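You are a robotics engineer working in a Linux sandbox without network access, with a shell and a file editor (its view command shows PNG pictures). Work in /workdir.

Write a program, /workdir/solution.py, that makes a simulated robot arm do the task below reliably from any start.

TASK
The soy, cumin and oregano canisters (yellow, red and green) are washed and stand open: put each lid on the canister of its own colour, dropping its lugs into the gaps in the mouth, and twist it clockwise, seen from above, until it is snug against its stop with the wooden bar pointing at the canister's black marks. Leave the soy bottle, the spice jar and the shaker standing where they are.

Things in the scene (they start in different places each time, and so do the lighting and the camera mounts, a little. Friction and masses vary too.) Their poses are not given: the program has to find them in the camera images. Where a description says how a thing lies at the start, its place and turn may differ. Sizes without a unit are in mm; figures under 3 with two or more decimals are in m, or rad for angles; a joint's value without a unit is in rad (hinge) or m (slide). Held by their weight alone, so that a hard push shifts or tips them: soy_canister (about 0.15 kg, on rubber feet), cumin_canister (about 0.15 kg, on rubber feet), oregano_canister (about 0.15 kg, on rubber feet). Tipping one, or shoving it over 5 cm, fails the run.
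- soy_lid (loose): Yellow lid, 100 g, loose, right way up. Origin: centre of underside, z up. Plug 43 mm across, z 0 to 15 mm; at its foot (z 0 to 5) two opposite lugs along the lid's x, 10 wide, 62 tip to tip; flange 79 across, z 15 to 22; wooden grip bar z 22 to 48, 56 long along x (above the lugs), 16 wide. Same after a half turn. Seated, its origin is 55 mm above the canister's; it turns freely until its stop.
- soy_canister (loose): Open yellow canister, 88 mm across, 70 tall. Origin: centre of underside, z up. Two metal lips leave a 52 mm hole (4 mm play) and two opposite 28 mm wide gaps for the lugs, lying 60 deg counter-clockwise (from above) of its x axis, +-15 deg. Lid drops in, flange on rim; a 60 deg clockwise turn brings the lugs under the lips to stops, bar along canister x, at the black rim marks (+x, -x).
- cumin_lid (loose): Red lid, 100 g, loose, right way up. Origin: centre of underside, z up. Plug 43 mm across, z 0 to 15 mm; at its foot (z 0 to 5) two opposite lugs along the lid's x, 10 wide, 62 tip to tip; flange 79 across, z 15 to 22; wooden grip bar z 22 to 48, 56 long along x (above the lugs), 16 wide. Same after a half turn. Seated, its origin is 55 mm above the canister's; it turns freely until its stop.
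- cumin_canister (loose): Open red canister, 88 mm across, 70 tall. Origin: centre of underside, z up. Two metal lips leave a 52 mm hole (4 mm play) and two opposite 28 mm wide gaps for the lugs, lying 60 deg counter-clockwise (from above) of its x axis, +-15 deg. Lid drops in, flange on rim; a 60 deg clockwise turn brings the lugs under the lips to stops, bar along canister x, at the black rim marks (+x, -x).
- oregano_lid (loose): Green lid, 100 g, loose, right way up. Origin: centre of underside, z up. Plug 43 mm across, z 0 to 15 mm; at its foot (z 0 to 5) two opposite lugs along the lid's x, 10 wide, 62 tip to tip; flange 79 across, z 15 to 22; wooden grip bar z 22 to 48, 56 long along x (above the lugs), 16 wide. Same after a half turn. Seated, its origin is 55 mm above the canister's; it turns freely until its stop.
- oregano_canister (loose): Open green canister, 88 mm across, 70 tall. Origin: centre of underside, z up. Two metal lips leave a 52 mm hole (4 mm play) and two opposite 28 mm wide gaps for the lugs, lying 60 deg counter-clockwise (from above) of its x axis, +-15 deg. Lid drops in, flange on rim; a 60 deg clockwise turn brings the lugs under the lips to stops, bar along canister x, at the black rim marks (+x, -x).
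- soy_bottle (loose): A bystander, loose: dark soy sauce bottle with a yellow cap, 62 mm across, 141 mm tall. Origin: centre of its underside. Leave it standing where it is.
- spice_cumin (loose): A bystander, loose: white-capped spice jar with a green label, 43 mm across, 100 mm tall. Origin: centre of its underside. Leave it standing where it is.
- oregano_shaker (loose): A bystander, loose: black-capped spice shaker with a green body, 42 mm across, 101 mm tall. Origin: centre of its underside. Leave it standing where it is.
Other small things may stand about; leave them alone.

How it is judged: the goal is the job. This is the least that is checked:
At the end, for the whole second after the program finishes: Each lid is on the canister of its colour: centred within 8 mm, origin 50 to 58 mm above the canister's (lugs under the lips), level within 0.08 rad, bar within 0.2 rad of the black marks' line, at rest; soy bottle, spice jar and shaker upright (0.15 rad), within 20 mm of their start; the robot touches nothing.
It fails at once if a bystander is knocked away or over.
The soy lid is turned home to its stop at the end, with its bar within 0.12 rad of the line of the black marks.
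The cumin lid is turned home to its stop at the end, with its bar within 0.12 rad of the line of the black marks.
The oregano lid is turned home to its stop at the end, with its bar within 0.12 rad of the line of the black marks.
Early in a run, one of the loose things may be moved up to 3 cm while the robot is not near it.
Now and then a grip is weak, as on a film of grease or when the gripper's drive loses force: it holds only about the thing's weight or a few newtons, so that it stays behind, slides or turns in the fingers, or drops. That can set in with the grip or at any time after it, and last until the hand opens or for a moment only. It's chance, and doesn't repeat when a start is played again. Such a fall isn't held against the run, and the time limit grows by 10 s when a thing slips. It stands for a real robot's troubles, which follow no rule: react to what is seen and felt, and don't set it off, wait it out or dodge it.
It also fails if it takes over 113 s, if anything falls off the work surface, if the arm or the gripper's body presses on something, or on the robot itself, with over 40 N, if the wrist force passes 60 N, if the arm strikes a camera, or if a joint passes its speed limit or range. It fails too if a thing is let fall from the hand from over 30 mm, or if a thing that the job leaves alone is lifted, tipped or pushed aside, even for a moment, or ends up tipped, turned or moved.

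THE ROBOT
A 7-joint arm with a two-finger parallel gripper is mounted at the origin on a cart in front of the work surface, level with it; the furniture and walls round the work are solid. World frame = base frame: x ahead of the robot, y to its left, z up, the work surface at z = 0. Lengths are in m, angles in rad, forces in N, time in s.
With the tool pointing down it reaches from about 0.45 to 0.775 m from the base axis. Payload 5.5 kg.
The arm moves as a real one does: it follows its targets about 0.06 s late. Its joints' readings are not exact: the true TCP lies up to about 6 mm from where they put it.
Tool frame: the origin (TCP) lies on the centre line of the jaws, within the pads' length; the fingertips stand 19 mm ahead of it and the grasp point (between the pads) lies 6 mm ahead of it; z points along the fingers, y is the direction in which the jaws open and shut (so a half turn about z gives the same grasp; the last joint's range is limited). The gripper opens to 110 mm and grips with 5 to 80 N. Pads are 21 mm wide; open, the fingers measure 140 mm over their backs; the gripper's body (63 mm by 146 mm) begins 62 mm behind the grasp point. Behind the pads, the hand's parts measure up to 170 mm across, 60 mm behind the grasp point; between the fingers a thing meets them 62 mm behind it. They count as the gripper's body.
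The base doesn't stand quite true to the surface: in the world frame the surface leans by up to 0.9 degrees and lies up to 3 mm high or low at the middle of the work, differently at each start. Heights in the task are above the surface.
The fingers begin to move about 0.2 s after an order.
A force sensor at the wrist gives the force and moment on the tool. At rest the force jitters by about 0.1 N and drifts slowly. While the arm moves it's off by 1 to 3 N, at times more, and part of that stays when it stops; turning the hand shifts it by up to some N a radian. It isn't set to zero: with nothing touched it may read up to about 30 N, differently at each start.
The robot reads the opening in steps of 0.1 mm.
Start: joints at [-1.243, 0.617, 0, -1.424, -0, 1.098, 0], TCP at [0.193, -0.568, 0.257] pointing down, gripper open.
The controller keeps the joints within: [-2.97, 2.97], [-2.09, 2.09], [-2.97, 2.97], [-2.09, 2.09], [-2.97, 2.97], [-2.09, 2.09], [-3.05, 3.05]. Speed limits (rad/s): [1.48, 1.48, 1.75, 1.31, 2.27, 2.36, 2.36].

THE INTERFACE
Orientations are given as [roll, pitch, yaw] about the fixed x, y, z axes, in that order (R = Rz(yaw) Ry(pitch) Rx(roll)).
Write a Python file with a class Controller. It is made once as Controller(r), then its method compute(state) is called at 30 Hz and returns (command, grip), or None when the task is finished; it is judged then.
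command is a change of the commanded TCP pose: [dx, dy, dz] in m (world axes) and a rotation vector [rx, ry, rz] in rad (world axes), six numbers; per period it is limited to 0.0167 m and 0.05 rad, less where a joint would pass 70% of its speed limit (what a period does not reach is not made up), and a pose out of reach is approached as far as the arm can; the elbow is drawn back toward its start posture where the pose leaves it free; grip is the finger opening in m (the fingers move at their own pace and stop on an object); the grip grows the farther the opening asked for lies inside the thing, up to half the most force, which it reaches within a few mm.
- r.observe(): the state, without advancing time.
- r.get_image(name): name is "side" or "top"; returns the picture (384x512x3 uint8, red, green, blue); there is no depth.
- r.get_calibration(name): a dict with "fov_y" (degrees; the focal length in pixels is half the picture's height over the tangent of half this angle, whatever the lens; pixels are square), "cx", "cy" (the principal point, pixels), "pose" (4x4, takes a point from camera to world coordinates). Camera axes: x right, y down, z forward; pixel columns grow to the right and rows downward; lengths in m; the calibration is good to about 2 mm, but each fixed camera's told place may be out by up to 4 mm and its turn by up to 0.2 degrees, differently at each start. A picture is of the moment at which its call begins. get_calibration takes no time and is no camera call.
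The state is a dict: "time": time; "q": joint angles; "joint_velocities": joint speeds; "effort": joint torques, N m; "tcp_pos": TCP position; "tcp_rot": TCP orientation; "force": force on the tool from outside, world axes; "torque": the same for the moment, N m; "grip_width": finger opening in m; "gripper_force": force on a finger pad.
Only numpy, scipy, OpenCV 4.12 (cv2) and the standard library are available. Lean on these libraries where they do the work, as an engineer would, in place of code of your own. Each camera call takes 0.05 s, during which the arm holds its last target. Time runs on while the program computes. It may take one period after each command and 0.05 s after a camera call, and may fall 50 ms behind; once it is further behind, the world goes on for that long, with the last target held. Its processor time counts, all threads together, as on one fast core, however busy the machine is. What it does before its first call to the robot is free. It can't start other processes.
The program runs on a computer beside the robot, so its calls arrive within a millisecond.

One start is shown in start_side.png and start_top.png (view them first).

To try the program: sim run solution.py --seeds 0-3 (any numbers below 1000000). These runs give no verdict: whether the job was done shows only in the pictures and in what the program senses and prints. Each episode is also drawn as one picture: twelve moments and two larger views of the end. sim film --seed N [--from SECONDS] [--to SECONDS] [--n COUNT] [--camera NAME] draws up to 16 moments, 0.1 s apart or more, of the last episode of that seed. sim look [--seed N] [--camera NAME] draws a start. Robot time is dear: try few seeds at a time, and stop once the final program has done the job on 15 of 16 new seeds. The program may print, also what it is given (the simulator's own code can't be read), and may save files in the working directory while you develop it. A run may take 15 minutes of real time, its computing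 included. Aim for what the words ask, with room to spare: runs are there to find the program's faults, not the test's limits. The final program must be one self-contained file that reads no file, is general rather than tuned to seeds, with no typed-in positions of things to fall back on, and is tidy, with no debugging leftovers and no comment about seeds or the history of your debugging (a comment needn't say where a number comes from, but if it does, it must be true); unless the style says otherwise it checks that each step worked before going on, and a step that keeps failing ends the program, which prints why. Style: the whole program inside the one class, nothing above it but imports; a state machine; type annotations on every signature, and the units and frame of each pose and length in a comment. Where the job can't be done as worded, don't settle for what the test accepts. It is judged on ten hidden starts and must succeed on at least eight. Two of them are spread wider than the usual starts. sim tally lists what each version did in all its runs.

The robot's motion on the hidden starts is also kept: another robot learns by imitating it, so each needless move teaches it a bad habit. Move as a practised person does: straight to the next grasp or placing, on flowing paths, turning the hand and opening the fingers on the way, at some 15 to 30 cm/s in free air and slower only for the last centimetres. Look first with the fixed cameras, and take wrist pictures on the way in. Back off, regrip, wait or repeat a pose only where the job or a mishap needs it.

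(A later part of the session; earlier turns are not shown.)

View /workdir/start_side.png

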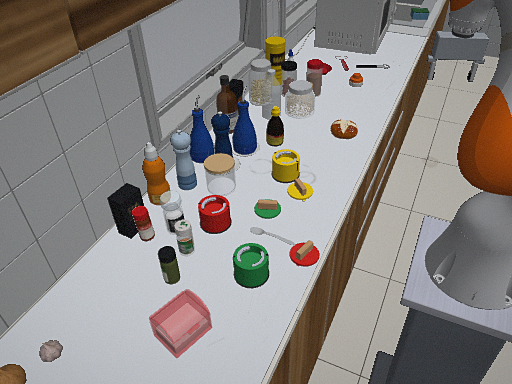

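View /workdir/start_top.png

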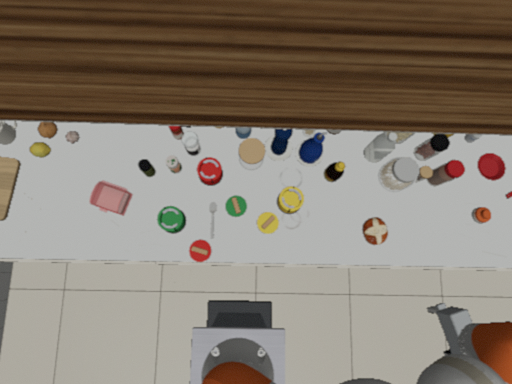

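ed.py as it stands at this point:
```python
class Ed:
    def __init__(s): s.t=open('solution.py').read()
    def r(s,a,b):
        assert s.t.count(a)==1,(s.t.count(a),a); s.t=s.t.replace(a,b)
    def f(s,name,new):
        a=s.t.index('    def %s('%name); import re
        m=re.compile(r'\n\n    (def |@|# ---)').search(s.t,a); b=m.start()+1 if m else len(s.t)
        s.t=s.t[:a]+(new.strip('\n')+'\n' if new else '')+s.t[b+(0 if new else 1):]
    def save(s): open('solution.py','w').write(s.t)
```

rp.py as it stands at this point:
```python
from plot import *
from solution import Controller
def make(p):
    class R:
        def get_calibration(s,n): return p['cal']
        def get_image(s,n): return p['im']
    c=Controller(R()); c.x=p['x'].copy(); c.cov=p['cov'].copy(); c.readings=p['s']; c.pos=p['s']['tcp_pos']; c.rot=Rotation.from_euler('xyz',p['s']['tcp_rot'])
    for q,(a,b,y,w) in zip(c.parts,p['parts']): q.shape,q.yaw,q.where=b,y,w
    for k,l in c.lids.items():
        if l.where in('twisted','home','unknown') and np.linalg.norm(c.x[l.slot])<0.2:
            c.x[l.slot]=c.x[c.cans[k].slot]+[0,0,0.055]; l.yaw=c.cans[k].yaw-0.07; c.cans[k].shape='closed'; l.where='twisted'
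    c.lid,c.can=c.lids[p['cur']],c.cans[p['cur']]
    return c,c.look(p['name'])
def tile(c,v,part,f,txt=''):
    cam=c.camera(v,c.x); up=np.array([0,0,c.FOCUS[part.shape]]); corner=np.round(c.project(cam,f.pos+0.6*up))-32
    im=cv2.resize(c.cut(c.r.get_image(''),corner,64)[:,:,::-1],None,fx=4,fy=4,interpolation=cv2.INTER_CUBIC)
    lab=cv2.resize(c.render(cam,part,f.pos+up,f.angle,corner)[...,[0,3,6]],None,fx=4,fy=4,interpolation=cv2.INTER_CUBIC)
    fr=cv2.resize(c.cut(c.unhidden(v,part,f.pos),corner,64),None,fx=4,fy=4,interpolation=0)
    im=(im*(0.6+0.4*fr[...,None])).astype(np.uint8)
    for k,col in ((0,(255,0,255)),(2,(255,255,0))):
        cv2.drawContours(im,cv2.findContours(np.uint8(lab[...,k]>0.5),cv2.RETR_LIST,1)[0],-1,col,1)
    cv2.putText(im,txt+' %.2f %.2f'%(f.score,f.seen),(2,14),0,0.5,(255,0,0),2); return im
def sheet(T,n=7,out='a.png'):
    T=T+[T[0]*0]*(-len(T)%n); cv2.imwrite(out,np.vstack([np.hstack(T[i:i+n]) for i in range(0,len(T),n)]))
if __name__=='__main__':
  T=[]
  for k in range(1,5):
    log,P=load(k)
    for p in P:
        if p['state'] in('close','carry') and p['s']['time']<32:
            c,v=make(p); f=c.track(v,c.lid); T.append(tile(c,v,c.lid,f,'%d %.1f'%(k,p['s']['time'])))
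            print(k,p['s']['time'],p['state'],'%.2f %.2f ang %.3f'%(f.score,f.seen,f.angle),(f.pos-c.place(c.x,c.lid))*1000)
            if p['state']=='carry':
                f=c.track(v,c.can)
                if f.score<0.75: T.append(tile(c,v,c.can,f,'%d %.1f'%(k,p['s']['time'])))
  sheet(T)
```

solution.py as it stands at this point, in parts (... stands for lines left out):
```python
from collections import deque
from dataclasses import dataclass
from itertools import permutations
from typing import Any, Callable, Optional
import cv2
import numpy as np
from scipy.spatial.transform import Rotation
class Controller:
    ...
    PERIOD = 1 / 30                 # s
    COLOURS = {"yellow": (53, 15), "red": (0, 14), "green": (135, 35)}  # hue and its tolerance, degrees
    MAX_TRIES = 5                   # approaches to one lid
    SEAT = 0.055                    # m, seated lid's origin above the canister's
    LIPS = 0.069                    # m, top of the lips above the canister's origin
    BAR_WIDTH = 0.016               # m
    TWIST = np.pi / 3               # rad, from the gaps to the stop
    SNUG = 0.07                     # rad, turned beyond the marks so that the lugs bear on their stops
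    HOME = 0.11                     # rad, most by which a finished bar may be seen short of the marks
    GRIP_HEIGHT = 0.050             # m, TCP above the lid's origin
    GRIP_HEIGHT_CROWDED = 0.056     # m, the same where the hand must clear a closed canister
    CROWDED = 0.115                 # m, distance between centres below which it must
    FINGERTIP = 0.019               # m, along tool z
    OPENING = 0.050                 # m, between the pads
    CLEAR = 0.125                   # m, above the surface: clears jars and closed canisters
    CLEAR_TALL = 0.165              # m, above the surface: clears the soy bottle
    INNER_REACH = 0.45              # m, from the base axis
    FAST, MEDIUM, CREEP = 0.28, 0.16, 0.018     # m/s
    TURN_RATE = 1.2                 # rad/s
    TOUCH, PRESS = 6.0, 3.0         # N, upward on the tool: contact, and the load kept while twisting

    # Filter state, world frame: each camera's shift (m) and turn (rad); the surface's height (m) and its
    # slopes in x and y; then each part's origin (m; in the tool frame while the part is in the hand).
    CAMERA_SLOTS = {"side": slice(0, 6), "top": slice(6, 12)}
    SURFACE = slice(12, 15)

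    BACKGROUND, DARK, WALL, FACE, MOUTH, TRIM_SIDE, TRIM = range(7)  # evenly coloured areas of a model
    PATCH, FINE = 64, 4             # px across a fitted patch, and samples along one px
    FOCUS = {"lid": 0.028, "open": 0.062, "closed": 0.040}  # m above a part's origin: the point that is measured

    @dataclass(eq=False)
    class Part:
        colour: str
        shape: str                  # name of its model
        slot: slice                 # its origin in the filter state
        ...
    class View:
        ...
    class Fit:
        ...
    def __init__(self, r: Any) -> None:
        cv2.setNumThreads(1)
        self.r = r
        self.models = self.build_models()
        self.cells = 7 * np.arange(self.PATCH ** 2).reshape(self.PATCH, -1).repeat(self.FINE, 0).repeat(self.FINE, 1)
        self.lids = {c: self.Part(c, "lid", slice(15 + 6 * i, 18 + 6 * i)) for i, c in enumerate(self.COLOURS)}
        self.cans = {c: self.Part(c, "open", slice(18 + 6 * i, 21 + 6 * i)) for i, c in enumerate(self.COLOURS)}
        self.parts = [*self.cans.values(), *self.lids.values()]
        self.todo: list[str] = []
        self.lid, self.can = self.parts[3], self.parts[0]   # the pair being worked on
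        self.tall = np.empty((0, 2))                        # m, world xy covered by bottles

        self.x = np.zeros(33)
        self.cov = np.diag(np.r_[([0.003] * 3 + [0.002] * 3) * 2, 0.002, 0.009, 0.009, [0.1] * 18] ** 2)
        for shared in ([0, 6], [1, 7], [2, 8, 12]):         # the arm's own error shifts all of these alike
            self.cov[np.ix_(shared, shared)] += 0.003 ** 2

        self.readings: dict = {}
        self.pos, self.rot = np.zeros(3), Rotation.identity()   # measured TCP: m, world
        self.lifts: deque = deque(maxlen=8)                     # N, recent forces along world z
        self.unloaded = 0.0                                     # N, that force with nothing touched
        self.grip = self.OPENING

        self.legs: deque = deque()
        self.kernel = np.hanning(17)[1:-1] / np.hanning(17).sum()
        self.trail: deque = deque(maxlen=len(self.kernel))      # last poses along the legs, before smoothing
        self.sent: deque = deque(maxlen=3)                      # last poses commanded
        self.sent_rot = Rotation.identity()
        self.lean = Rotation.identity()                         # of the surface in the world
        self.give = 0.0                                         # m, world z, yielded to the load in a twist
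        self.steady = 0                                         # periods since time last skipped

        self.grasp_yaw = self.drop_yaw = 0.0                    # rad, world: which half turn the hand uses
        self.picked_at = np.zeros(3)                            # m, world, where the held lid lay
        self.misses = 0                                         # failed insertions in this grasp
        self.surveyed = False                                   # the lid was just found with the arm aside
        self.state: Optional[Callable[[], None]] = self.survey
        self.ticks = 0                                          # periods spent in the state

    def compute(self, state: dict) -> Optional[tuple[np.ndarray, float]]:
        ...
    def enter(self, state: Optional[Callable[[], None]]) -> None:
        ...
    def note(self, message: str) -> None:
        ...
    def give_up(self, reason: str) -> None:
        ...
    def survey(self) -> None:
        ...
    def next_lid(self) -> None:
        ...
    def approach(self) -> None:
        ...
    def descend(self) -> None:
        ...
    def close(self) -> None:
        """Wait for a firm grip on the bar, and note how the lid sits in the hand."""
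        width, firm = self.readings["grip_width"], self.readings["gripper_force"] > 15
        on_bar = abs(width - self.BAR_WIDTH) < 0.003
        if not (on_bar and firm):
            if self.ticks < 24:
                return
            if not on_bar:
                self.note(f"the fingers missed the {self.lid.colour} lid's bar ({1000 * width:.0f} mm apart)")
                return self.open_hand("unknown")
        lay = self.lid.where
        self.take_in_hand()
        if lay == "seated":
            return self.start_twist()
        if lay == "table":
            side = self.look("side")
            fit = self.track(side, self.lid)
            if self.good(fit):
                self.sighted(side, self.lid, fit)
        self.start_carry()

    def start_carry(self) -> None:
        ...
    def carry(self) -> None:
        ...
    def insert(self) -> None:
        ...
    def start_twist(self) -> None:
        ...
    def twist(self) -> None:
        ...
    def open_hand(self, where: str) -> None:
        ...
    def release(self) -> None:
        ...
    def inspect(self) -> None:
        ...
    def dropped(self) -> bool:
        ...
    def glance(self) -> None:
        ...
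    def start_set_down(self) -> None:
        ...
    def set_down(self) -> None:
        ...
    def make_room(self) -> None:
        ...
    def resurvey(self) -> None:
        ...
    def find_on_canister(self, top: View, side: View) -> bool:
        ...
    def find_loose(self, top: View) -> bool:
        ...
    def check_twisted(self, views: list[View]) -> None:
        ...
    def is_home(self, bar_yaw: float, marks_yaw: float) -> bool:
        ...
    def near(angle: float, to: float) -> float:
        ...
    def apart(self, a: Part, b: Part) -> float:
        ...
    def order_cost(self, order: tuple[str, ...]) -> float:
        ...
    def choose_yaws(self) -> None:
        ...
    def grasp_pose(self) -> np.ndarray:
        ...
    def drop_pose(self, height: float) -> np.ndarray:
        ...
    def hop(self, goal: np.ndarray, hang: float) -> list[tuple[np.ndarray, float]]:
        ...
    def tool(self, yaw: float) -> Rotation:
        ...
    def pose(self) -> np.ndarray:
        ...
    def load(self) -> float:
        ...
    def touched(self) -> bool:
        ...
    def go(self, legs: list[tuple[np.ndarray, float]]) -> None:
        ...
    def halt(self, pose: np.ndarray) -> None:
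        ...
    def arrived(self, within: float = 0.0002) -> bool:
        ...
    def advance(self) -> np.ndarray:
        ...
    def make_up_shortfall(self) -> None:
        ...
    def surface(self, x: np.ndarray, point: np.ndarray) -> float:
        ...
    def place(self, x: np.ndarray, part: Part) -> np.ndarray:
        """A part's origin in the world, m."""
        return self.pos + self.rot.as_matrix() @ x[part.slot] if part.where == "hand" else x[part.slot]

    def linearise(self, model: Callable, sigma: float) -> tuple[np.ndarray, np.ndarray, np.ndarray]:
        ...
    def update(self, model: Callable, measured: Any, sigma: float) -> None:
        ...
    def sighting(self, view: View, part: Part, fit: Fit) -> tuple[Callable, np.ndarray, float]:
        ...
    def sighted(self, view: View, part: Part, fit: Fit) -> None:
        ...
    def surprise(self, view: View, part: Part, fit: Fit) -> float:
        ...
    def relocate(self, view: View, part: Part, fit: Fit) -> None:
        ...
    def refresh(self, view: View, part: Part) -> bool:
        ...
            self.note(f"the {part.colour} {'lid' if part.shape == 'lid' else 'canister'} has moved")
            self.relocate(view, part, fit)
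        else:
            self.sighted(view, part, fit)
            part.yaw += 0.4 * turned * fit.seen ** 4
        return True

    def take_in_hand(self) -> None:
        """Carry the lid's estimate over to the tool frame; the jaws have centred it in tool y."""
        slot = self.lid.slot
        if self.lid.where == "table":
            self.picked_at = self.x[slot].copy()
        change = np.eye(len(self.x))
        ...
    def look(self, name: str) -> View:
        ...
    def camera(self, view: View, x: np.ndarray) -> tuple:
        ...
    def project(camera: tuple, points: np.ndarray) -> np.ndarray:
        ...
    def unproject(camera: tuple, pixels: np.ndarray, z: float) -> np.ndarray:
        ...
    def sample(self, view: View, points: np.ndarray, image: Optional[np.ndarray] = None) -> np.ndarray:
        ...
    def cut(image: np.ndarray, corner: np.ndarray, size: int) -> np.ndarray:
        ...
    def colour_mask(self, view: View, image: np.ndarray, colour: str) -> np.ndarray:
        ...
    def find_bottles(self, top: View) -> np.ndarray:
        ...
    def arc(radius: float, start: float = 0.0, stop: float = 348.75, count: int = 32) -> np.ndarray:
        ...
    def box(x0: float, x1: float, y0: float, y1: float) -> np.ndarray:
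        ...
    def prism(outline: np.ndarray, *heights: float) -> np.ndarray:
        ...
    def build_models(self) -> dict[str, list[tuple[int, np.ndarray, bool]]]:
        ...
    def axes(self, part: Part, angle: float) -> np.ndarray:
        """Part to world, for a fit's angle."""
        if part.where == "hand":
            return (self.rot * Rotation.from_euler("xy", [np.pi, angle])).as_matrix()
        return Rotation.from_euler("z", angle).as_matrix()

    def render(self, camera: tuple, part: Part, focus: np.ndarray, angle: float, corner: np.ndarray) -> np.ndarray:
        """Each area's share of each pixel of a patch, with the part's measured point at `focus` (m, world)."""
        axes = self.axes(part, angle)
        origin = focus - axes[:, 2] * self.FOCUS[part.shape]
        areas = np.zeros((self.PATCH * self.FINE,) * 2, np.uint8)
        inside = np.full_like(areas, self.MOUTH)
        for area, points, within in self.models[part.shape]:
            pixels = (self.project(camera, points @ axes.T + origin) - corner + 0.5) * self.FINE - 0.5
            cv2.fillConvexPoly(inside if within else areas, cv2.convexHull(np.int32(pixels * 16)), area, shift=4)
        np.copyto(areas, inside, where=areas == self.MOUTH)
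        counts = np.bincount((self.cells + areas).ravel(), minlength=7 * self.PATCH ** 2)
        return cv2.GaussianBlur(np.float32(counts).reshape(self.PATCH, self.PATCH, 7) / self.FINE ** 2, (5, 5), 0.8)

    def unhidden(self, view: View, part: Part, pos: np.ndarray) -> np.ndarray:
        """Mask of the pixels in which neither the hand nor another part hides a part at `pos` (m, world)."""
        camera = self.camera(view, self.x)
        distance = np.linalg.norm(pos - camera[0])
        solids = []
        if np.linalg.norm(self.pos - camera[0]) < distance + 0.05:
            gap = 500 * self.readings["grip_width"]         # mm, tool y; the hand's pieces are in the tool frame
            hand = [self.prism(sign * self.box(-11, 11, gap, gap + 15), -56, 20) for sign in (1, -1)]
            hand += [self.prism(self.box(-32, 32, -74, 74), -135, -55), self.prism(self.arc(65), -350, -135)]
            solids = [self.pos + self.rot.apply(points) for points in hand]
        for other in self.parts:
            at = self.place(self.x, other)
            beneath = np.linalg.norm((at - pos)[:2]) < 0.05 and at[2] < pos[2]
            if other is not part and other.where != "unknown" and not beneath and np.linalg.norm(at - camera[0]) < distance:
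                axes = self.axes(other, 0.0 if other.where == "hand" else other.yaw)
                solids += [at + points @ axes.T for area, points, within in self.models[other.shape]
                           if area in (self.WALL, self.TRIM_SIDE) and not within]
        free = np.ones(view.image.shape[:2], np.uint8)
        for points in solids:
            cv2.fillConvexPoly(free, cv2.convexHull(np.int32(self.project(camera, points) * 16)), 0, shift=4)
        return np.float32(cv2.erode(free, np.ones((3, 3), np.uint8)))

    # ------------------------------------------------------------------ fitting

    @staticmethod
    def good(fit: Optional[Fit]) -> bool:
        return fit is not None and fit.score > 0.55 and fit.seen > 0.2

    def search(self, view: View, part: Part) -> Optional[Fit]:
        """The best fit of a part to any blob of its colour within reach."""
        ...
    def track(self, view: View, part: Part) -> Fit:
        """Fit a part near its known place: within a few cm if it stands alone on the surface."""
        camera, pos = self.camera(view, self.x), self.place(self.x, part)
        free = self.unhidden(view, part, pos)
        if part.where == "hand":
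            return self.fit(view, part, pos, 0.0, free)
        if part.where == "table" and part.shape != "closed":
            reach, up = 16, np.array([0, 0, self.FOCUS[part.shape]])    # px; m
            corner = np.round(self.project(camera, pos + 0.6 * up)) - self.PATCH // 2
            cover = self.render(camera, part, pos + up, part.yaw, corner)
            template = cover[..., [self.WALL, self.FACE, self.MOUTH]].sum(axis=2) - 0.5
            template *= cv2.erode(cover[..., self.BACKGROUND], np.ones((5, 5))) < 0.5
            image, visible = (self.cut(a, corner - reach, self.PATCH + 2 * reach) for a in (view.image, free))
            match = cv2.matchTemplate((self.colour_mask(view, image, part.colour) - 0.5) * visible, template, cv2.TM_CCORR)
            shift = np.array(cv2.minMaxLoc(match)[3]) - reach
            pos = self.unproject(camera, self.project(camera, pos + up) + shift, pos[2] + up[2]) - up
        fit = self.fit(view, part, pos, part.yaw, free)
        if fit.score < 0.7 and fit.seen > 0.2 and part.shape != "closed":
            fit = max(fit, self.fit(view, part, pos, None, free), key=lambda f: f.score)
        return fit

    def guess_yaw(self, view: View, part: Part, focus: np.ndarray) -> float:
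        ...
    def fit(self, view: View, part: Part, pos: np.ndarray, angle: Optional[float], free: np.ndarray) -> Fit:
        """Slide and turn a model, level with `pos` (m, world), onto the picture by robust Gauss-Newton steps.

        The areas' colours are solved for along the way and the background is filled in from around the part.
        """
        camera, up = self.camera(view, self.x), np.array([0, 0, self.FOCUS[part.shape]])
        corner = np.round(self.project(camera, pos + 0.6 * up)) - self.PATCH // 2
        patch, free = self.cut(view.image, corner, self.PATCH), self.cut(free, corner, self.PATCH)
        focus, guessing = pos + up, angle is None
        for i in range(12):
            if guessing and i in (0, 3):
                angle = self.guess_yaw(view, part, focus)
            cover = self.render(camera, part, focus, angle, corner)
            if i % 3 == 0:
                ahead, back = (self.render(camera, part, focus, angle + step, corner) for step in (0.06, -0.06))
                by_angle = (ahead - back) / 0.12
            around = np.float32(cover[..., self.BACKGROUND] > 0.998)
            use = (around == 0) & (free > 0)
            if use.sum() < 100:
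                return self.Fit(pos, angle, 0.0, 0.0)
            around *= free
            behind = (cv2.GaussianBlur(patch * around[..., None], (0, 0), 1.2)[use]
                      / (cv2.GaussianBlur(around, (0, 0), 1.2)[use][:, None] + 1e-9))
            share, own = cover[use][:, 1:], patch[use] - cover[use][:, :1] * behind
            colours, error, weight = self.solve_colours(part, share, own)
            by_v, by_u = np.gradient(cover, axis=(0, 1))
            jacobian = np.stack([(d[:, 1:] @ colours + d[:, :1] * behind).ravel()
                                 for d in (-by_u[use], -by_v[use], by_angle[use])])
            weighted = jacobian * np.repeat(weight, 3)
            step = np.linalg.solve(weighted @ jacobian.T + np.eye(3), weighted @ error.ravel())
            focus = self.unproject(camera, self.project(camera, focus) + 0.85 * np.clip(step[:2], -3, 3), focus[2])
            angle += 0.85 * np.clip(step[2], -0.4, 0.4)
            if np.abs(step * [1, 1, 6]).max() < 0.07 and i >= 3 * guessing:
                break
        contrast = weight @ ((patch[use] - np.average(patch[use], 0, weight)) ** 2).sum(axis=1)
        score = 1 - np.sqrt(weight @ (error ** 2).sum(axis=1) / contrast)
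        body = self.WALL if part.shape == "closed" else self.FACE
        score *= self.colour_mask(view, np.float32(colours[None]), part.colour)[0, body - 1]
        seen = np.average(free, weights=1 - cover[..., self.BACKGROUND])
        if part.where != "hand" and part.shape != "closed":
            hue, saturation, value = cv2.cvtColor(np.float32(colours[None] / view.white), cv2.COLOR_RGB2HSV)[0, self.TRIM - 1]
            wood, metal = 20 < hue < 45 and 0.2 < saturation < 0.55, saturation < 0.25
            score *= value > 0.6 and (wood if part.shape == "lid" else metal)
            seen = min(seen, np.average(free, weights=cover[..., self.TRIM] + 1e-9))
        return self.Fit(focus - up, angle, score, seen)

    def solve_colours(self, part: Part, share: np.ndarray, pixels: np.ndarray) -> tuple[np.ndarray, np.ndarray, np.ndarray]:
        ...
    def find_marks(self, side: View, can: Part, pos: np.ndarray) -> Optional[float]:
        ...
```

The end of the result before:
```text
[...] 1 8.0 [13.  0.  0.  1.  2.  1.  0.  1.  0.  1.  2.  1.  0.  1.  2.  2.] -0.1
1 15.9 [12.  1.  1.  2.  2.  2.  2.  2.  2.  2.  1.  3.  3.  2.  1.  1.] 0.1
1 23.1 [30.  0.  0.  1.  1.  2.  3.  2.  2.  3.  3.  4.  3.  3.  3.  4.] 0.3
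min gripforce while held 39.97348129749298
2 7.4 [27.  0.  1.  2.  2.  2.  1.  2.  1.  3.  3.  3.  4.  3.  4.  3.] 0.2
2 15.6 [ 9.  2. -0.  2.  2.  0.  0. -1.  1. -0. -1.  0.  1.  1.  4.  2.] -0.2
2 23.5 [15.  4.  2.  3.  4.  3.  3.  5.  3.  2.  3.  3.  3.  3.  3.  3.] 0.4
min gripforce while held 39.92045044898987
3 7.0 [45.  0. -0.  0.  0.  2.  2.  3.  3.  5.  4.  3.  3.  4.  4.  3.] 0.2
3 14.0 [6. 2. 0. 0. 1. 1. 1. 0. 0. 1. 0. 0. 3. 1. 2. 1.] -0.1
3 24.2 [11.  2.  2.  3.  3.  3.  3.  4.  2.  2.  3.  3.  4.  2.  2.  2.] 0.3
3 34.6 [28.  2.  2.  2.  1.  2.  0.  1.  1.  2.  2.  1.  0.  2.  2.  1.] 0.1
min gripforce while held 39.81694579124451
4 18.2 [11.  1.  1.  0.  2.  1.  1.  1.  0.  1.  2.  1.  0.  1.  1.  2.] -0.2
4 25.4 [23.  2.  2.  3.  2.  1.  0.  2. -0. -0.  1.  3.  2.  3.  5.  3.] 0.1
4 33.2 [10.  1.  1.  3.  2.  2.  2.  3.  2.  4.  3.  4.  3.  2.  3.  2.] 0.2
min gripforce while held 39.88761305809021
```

```bash
cd /workdir; cat > hv.py <<'E'
from rp import *
T=[]
for k,ts in ((1,(2.6,6.15,10.9,14.17,21.35,27.1)),(2,(11.15,13.77,21.65)),(3,(3.88,5.23,18.44))):
    log,P=load(k)
    for t in ts:
        p=min([p for p in P if p['name']=='side'],key=lambda p:abs(p['s']['time']-t)); c,v=make(p); cam=c.camera(v,c.x)
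        corner=np.round(c.project(cam,c.pos+[0,0,0.04]))-40
        im=cv2.resize(c.cut(p['im'],corner,80)[:,:,::-1],None,fx=6,fy=6,interpolation=cv2.INTER_CUBIC)
        g=500*p['s']['grip_width']
        for pts in [c.prism(s*c.box(-10.5,10.5,g,g+15),-56,19) for s in(1,-1)]+[c.prism(c.box(-31.5,31.5,-73,73),-128,-56)]:
            uv=(c.project(cam,c.pos+c.rot.apply(pts))-corner+0.5)*6-0.5
            cv2.polylines(im,[cv2.convexHull(np.int32(uv))],True,(255,0,255),1)
        T.append(im)
sheet(T,4)
E
python3 hv.py
```

View /workdir/a.png

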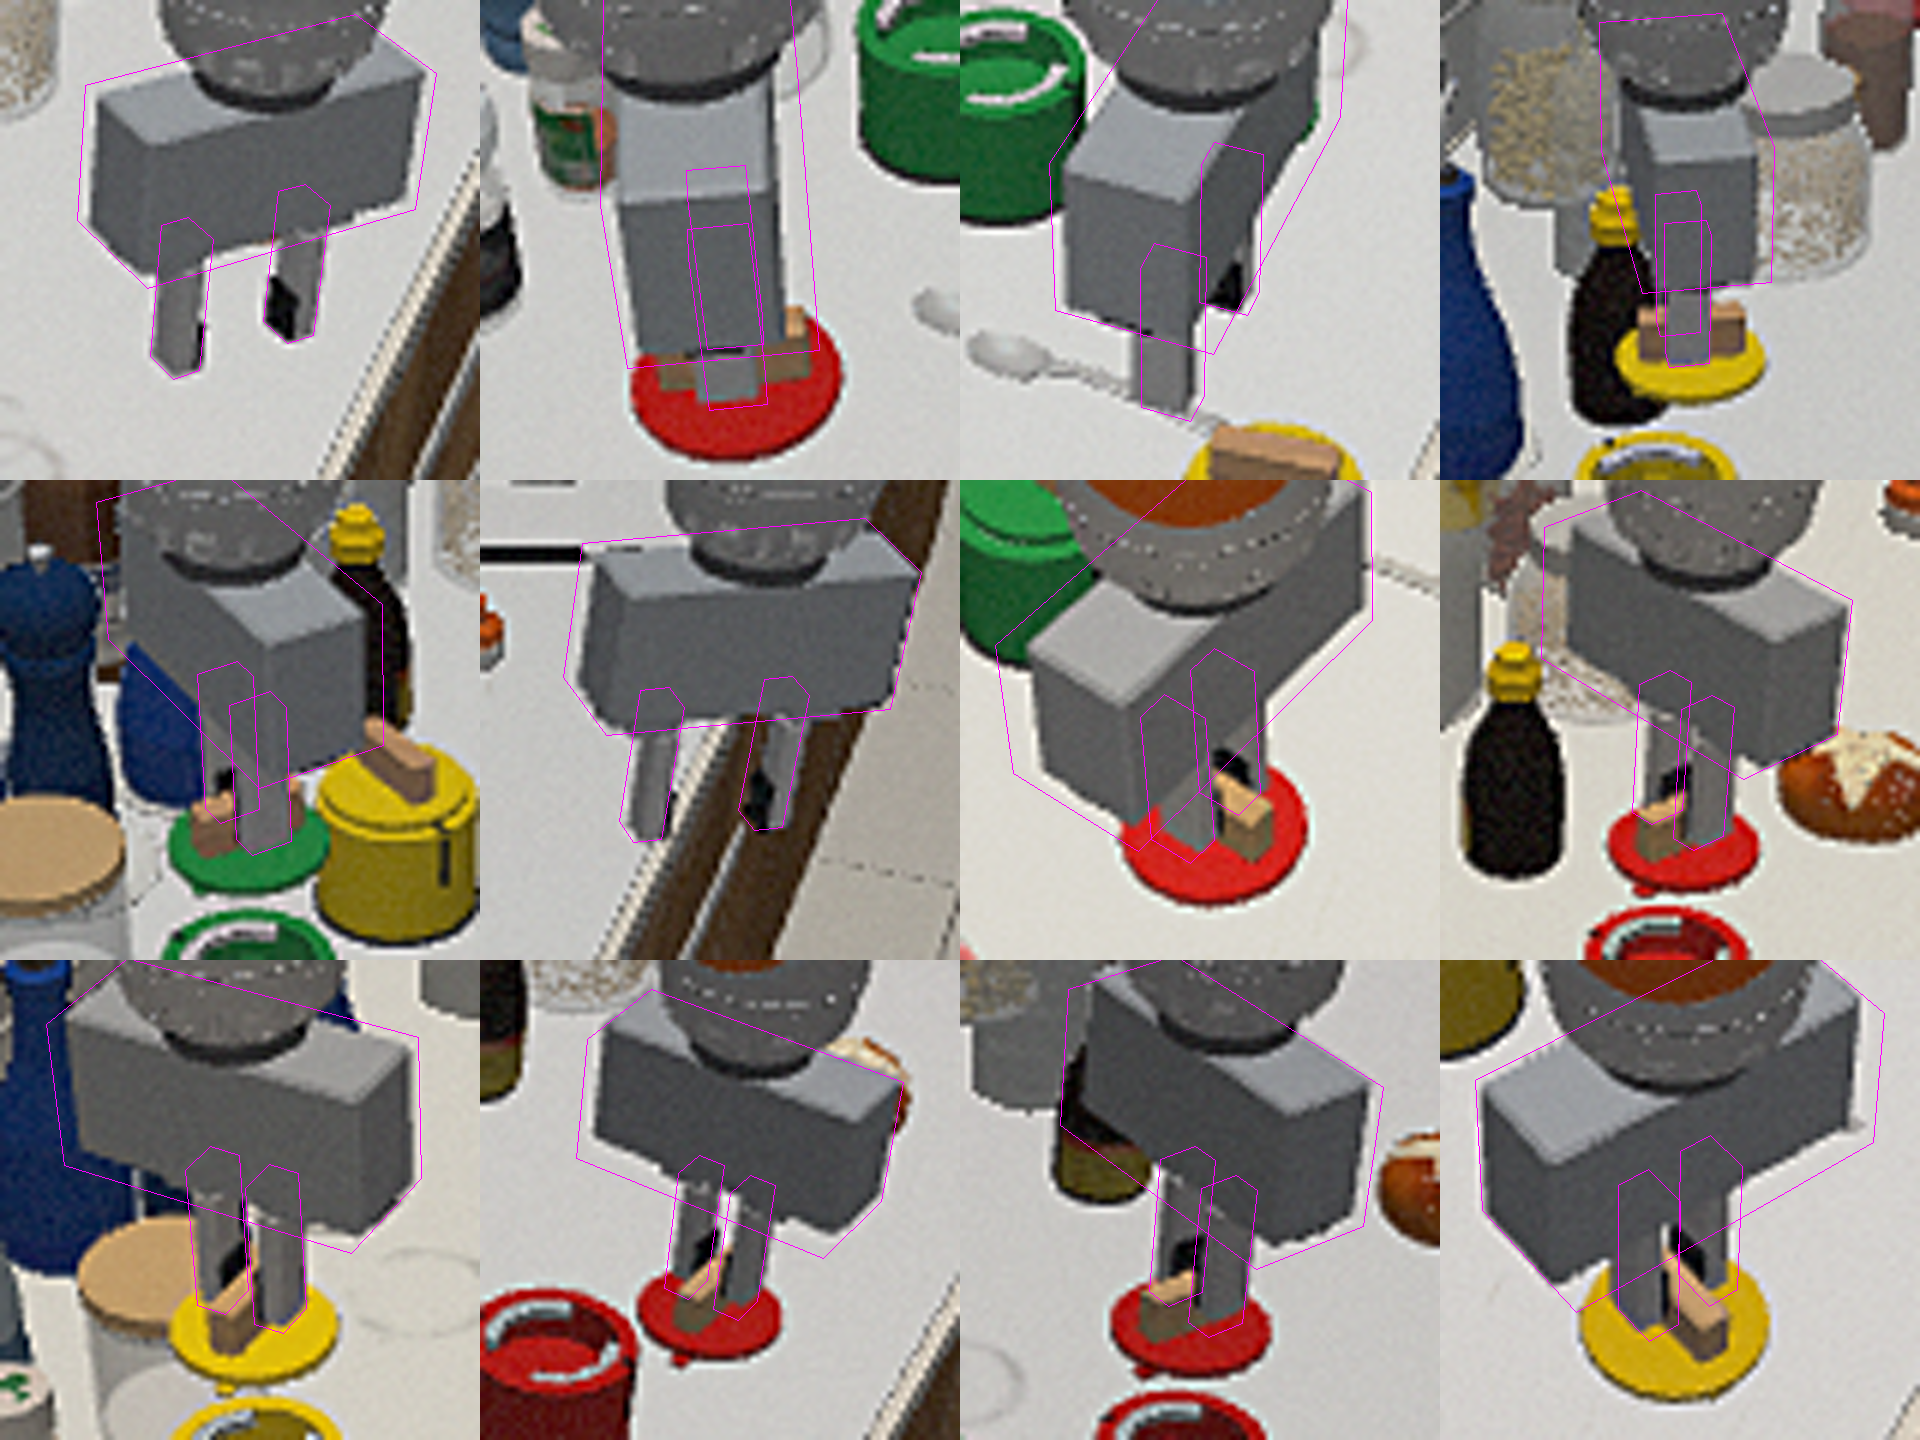

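```bash
cd /workdir; cat > e2.py <<'E'
from ed import Ed
e=Ed()
e.r('''{"lid": 0.028, "open": 0.062, "closed": 0.040}  # m above a part's origin: the point that is measured''','''{"lid": 0.028, "open": 0.062, "closed": 0.040, "hand": 0.060}   # m above an origin: the point measured''')
e.r('''then each part's origin (m; in the tool frame while the part is in the hand).''','''each part's origin (m; in the tool frame while it is held); the true TCP less its reading (m).''')
e.r('''SURFACE = slice(12, 15)''','''SURFACE, ARM = slice(12, 15), slice(33, 36)
    ARM_DRIFT = np.array([0.006, 0.006, 0.004])     # change of that last error, m per m travelled''')
e.r('''        self.x = np.zeros(33)
        self.cov = np.diag(np.r_[([0.003] * 3 + [0.002] * 3) * 2, 0.002, 0.009, 0.009, [0.1] * 18] ** 2)
        for shared in ([0, 6], [1, 7], [2, 8, 12]):         # the arm's own error shifts all of these alike
            self.cov[np.ix_(shared, shared)] += 0.003 ** 2
''','''        self.x = np.zeros(36)
        self.cov = np.diag(np.r_[([0.003] * 3 + [0.002] * 3) * 2, 0.002, 0.009, 0.009, [0.1] * 18, [0.003] * 3] ** 2)
        self.drifted_to: Optional[np.ndarray] = None        # m, world, TCP when the arm's error was last widened
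''')
e.r('''        self.todo: list[str] = []
''','''        self.hand = self.Part("grey", "hand", self.ARM, where="arm")
        self.todo: list[str] = []
''')
e.r('''        return self.pos + self.rot.as_matrix() @ x[part.slot] if part.where == "hand" else x[part.slot]
''','''        if part is self.hand:
            return self.pos + x[self.ARM]
        return self.pos + x[self.ARM] + self.rot.as_matrix() @ x[part.slot] if part.where == "hand" else x[part.slot]

    def drift(self) -> None:
        """Widen the arm's error for the way gone since it was last used."""
        if self.drifted_to is not None:
            self.cov[self.ARM, self.ARM] += np.diag(self.ARM_DRIFT * np.linalg.norm(self.pos - self.drifted_to)) ** 2
        self.drifted_to = self.pos
''')
e.f('take_in_hand','''
    def see_hand(self, side: View) -> None:
        """Measure where the hand really is."""
        self.drift()
        fit = self.track(side, self.hand)
        if self.good(fit) and self.surprise(side, self.hand, fit) < 5:
            self.sighted(side, self.hand, fit)

    def change_frame(self, by_itself: np.ndarray, by_arm: np.ndarray, offset: np.ndarray) -> None:
        """Replace the lid's origin in the filter by a linear function of itself and the arm's error."""
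        change = np.eye(len(self.x))
        change[self.lid.slot, self.lid.slot], change[self.lid.slot, self.ARM] = by_itself, by_arm
        self.x, self.cov = change @ self.x, change @ self.cov @ change.T
        self.x[self.lid.slot] += offset

    def take_in_hand(self) -> None:
        """Carry the lid's estimate over to the tool frame; the jaws have centred it in tool y."""
        if self.lid.where == "table":
            self.picked_at = self.x[self.lid.slot].copy()
        self.drift()
        to_tool = np.diag([1, 0, 1]) @ self.rot.as_matrix().T
        self.change_frame(to_tool, -to_tool, -to_tool @ self.pos)
        self.cov[self.lid.slot, self.lid.slot] += np.diag([0.001, 0.0004, 0.0006]) ** 2
        self.lid.where, self.unloaded = "hand", np.mean(self.lifts)

    def let_go(self, where: str) -> None:
        """Open the fingers and carry a held lid's estimate back to the world."""
        if self.lid.where == "hand":
            self.change_frame(self.rot.as_matrix(), np.eye(3), self.pos)
            self.lid.yaw = self.pose()[3]
        self.lid.where, self.grip = where, self.OPENING
''')
e.f('axes','''
    def hand_model(self, camera: tuple) -> list[tuple[int, np.ndarray, bool]]:
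        """The hand's pieces, like a part's, about the TCP with z up the tool and y along the jaws."""
        gap = 500 * self.readings["grip_width"]             # mm
        near = np.sign((camera[0] - self.pos) @ self.axes(self.hand, 0.0)[:, 1])
        finger, pad, body = self.box(-FW, FW, gap, gap + FT), self.box(-FW, FW, gap, gap + 1), self.box(-BX, BX, -BY, BY)
        return [(self.TRIM_SIDE, self.prism(-near * finger, -FZ, 60), False), (self.DARK, self.prism(-near * pad, -FZ, PZ), False),
                (self.TRIM_SIDE, self.prism(near * finger, -FZ, 60), False),
                (self.WALL, self.prism(body, B0, B1), False), (self.FACE, self.prism(body, B1), False)]

    def axes(self, part: Part, angle: float) -> np.ndarray:
        """Part to world, for a fit's angle."""
        if part.where in ("hand", "arm"):
            return (self.rot * Rotation.from_euler("xy", [np.pi, angle])).as_matrix()
        return Rotation.from_euler("z", angle).as_matrix()
''')
e.r("for area, points, within in self.models[part.shape]:\n            pixels","for area, points, within in self.hand_model(camera) if part is self.hand else self.models[part.shape]:\n            pixels")
e.f('unhidden','''
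    def unhidden(self, view: View, part: Part, pos: np.ndarray) -> np.ndarray:
        """Mask of the pixels in which no other known thing hides a part at `pos` (m, world)."""
        camera, tcp = self.camera(view, self.x), self.place(self.x, self.hand)
        distance = np.linalg.norm(pos - camera[0])
        solids = []
        if np.linalg.norm(tcp - camera[0]) < distance + 0.05:
            pieces = [self.prism(self.arc(45), 128, 350), self.prism(self.arc(65), 160, 350)]   # the wrist
            if part is not self.hand:
                pieces += [points for _, points, _ in self.hand_model(camera)]
            solids = [tcp + points @ self.axes(self.hand, 0.0).T for points in pieces]
        for other in self.parts:
            if other is part or other.where == "unknown":
                continue
            at, held = self.place(self.x, other), other.where == "hand"
            beneath = np.linalg.norm((at - pos)[:2]) < 0.05 and at[2] < pos[2]
            if (np.linalg.norm(at - camera[0]) < distance and not beneath) or (held and part is self.hand):
                axes = self.axes(other, 0.0 if held else other.yaw)
                solids += [at + points @ axes.T for area, points, within in self.models[other.shape]
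                           if area in (self.WALL, self.TRIM_SIDE) and not within]
        free = np.ones(view.image.shape[:2], np.uint8)
        for points in solids:
            cv2.fillConvexPoly(free, cv2.convexHull(np.int32(self.project(camera, points) * 16)), 0, shift=4)
        return np.float32(cv2.erode(free, np.ones((3, 3), np.uint8)))
''')
e.r('''        if part.where == "hand":
            return self.fit(view, part, pos, 0.0, free)''','''        if part.where in ("hand", "arm"):
            return self.fit(view, part, pos, 0.0, free)''')
e.r('''        body = self.WALL if part.shape == "closed" else self.FACE
        score *= self.colour_mask(view, np.float32(colours[None]), part.colour)[0, body - 1]
''','''        if part is not self.hand:
            body = self.WALL if part.shape == "closed" else self.FACE
            score *= self.colour_mask(view, np.float32(colours[None]), part.colour)[0, body - 1]
''')
e.r('''if part.where != "hand" and part.shape != "closed":''','''if part.where != "hand" and part.shape in ("lid", "open"):''')
e.save()
E
python3 e2.py
python3 - <<'E'
s=open('/workdir/rp.py').read()
s=s.replace("c.x=p['x'].copy(); c.cov=p['cov'].copy();","n=len(p['x']); c.x[:n]=p['x']; c.cov[:n,:n]=p['cov'];").replace("from solution import Controller","import solution\nfrom solution import Controller\nG=dict(FW=10.,FT=14.,BX=25.,BY=73.,FZ=19.,PZ=7.,B0=56.,B1=128.); vars(solution).update(G)")
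open('/workdir/rp.py','w').write(s)
E
cat > hc.py <<'E'
from rp import *
from multiprocessing import Pool
C=[]
for k in range(1,5):
    log,P=load(k)
    for p in P:
        if p['name']=='side' and p['state'] in('approach','close','carry') and p['s']['time']<30: C.append((k,p,)+make(p))
def one(a):
    i,g=a; vars(solution).update(g); k,p,c,v=C[i]; f=c.track(v,c.hand); return f.score
g=dict(G)
with Pool(4) as pool:
    def cost(g): return -np.mean(pool.map(one,[(i,g) for i in range(len(C))]))
    c0=cost(g)
    for rnd in range(2):
        for k,st in dict(BX=.5,BY=.5,B0=1,B1=1,FW=.5,FT=1,PZ=2).items():
            for sg in(1,-1):
                while True:
                    h=dict(g);h[k]+=sg*st;c1=cost(h)
                    if c1<c0-1e-4: g,c0=h,c1
                    else: break
        print(c0,g,flush=True)
vars(solution).update(g); T=[]
for k,p,c,v in C:
    f=c.track(v,c.hand); s=''
    if c.lid.where=='hand':
        l=c.track(v,c.lid); cam=c.camera(v,c.x); d=l.pos+[0,0,.028]-cam[0]; y=c.rot.as_matrix()[:,1]
        q=cam[0]+d*((f.pos-cam[0])@y)/(d@y)-[0,0,.028]; s='inhand',c.rot.inv().apply(q-f.pos)*1000, 'cos %.2f'%(d@y/np.linalg.norm(d))
    print(k,'%.1f'%p['s']['time'],p['state'],'%.2f %.2f %.3f'%(f.score,f.seen,f.angle),(f.pos-c.pos)[:2]*1000,*s)
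    T.append(tile(c,v,c.hand,f,'%d %.1f'%(k,p['s']['time'])))
sheet(T)
E
OMP_NUM_THREADS=1 python3 hc.py
```

View /workdir/a.png

```text
-0.8215397177953282 {'FW': 10.5, 'FT': 14.0, 'BX': 23.0, 'BY': 72.5, 'FZ': 19.0, 'PZ': 9.0, 'B0': 58.0, 'B1': 127.0}
-0.8249210832885208 {'FW': 10.5, 'FT': 14.0, 'BX': 23.5, 'BY': 72.0, 'FZ': 19.0, 'PZ': 9.0, 'B0': 58.0, 'B1': 127.0}
1 2.6 approach 0.88 0.76 -0.004 [-0.145 -0.038]
1 3.6 close 0.90 0.60 -0.001 [ 0.444 -0.156] inhand [ 1.555  0.034 48.13 ] cos -0.48
1 6.2 carry 0.88 0.52 0.027 [1.988 1.015] inhand [ 1.534 -0.182 45.142] cos -0.71
1 10.9 approach 0.82 0.69 0.001 [3.622 0.16 ]
1 11.9 close 0.85 0.42 0.026 [2.483 1.941] inhand [ 3.18  -0.122 44.401] cos -0.67
1 14.2 carry 0.84 0.59 -0.006 [-0.906  3.31 ] inhand [ 4.29  -0.166 45.207] cos -0.84
1 18.9 approach 0.83 0.71 0.006 [-0.476  2.758]
1 20.0 close 0.86 0.51 -0.008 [0.596 2.139] inhand [ 0.652 -0.176 46.058] cos -0.77
1 21.4 carry 0.85 0.63 0.004 [-0.135  1.245] inhand [ 0.945 -0.194 45.93 ] cos -0.72
2 2.0 approach 0.85 0.70 -0.000 [-1.963 -2.787]
2 3.0 close 0.84 0.52 0.001 [-1.586 -2.093] inhand [-3.628  0.095 52.54 ] cos -0.80
2 5.7 carry 0.82 0.57 -0.009 [ 2.19  -3.449] inhand [-2.946 -0.14  50.096] cos -0.75
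2 10.2 approach 0.86 0.72 -0.002 [-1.728 -5.475]
2 11.2 close 0.90 0.45 -0.005 [-1.407 -5.07 ] inhand [-2.242  0.181 48.813] cos -0.47
2 13.8 carry 0.88 0.66 0.011 [-2.921 -2.468] inhand [-0.703 -0.206 49.886] cos -0.59
2 18.8 approach 0.83 0.75 0.013 [ 0.524 -1.89 ]
2 20.0 close 0.88 0.62 -0.006 [-0.034 -1.364] inhand [-0.611 -0.298 50.192] cos -0.25
2 21.6 carry 0.86 0.67 0.006 [ 0.003 -1.171] inhand [-0.625 -0.28  50.152] cos -0.44
3 2.8 approach 0.84 0.76 0.000 [ -0.15  -11.569]
3 3.9 close 0.87 0.63 -0.011 [  0.273 -10.978] inhand [-5.918  0.181 52.697] cos -0.34
3 5.2 carry 0.85 0.66 0.006 [ 1.944 -9.797] inhand [-4.057  0.166 53.142] cos -0.62
3 9.6 approach 0.86 0.70 -0.003 [ 1.764 -6.787]
3 10.5 close 0.86 0.51 -0.004 [ 1.78 -6.42] inhand [ 1.313 -0.022 52.142] cos -0.65
3 12.2 carry 0.87 0.62 0.005 [ 2.45  -5.776] inhand [ 2.132  0.145 50.854] cos -0.77
3 17.2 approach 0.87 0.72 -0.009 [ 4.779 -3.219]
3 18.4 close 0.91 0.49 -0.004 [ 4.702 -1.025] inhand [ 3.474 -0.072 50.403] cos -0.39
3 20.6 carry 0.82 0.63 -0.014 [ 4.312 -2.921] inhand [ 5.187  0.175 49.683] cos -0.69
3 22.4 carry 0.87 0.59 -0.003 [ 4.706 -4.086] inhand [ 4.428  0.154 51.747] cos -0.66
4 2.1 approach 0.73 0.71 0.000 [ 1.364 -0.54 ]
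4 3.1 close 0.71 0.51 0.009 [2.494 1.348] inhand [ 2.939 -0.089 47.749] cos -0.76
4 4.7 carry 0.65 0.59 -0.056 [-4.574  6.673] inhand [-0.667 -0.015 40.842] cos -0.80
4 5.8 carry 0.74 0.57 -0.000 [ 1.574 -0.63 ] inhand [ 1.449 -0.029 49.812] cos -0.78
4 13.8 approach 0.73 0.71 -0.006 [-1.118 -1.288]
4 14.8 close 0.71 0.51 0.004 [-0.431  2.456] inhand [-0.218 -0.089 47.631] cos -0.75
4 16.4 carry 0.79 0.59 0.006 [-0.641 -1.645] inhand [-1.568 -0.013 48.366] cos -0.80
4 20.9 approach 0.71 0.70 -0.001 [ 2.276 -3.196]
4 21.9 close 0.65 0.48 0.012 [1.349 0.703] inhand [ 1.639 -0.084 47.204] cos -0.71
4 23.5 carry 0.82 0.57 -0.010 [ 1.686 -0.15 ] inhand [ 3.448 -0.024 46.424] cos -0.79
4 28.7 approach 0.81 0.66 -0.007 [ 3.809 -0.189]
4 29.8 close 0.87 0.41 0.008 [3.456 0.32 ] inhand [ 1.722  0.013 45.126] cos -0.56
```

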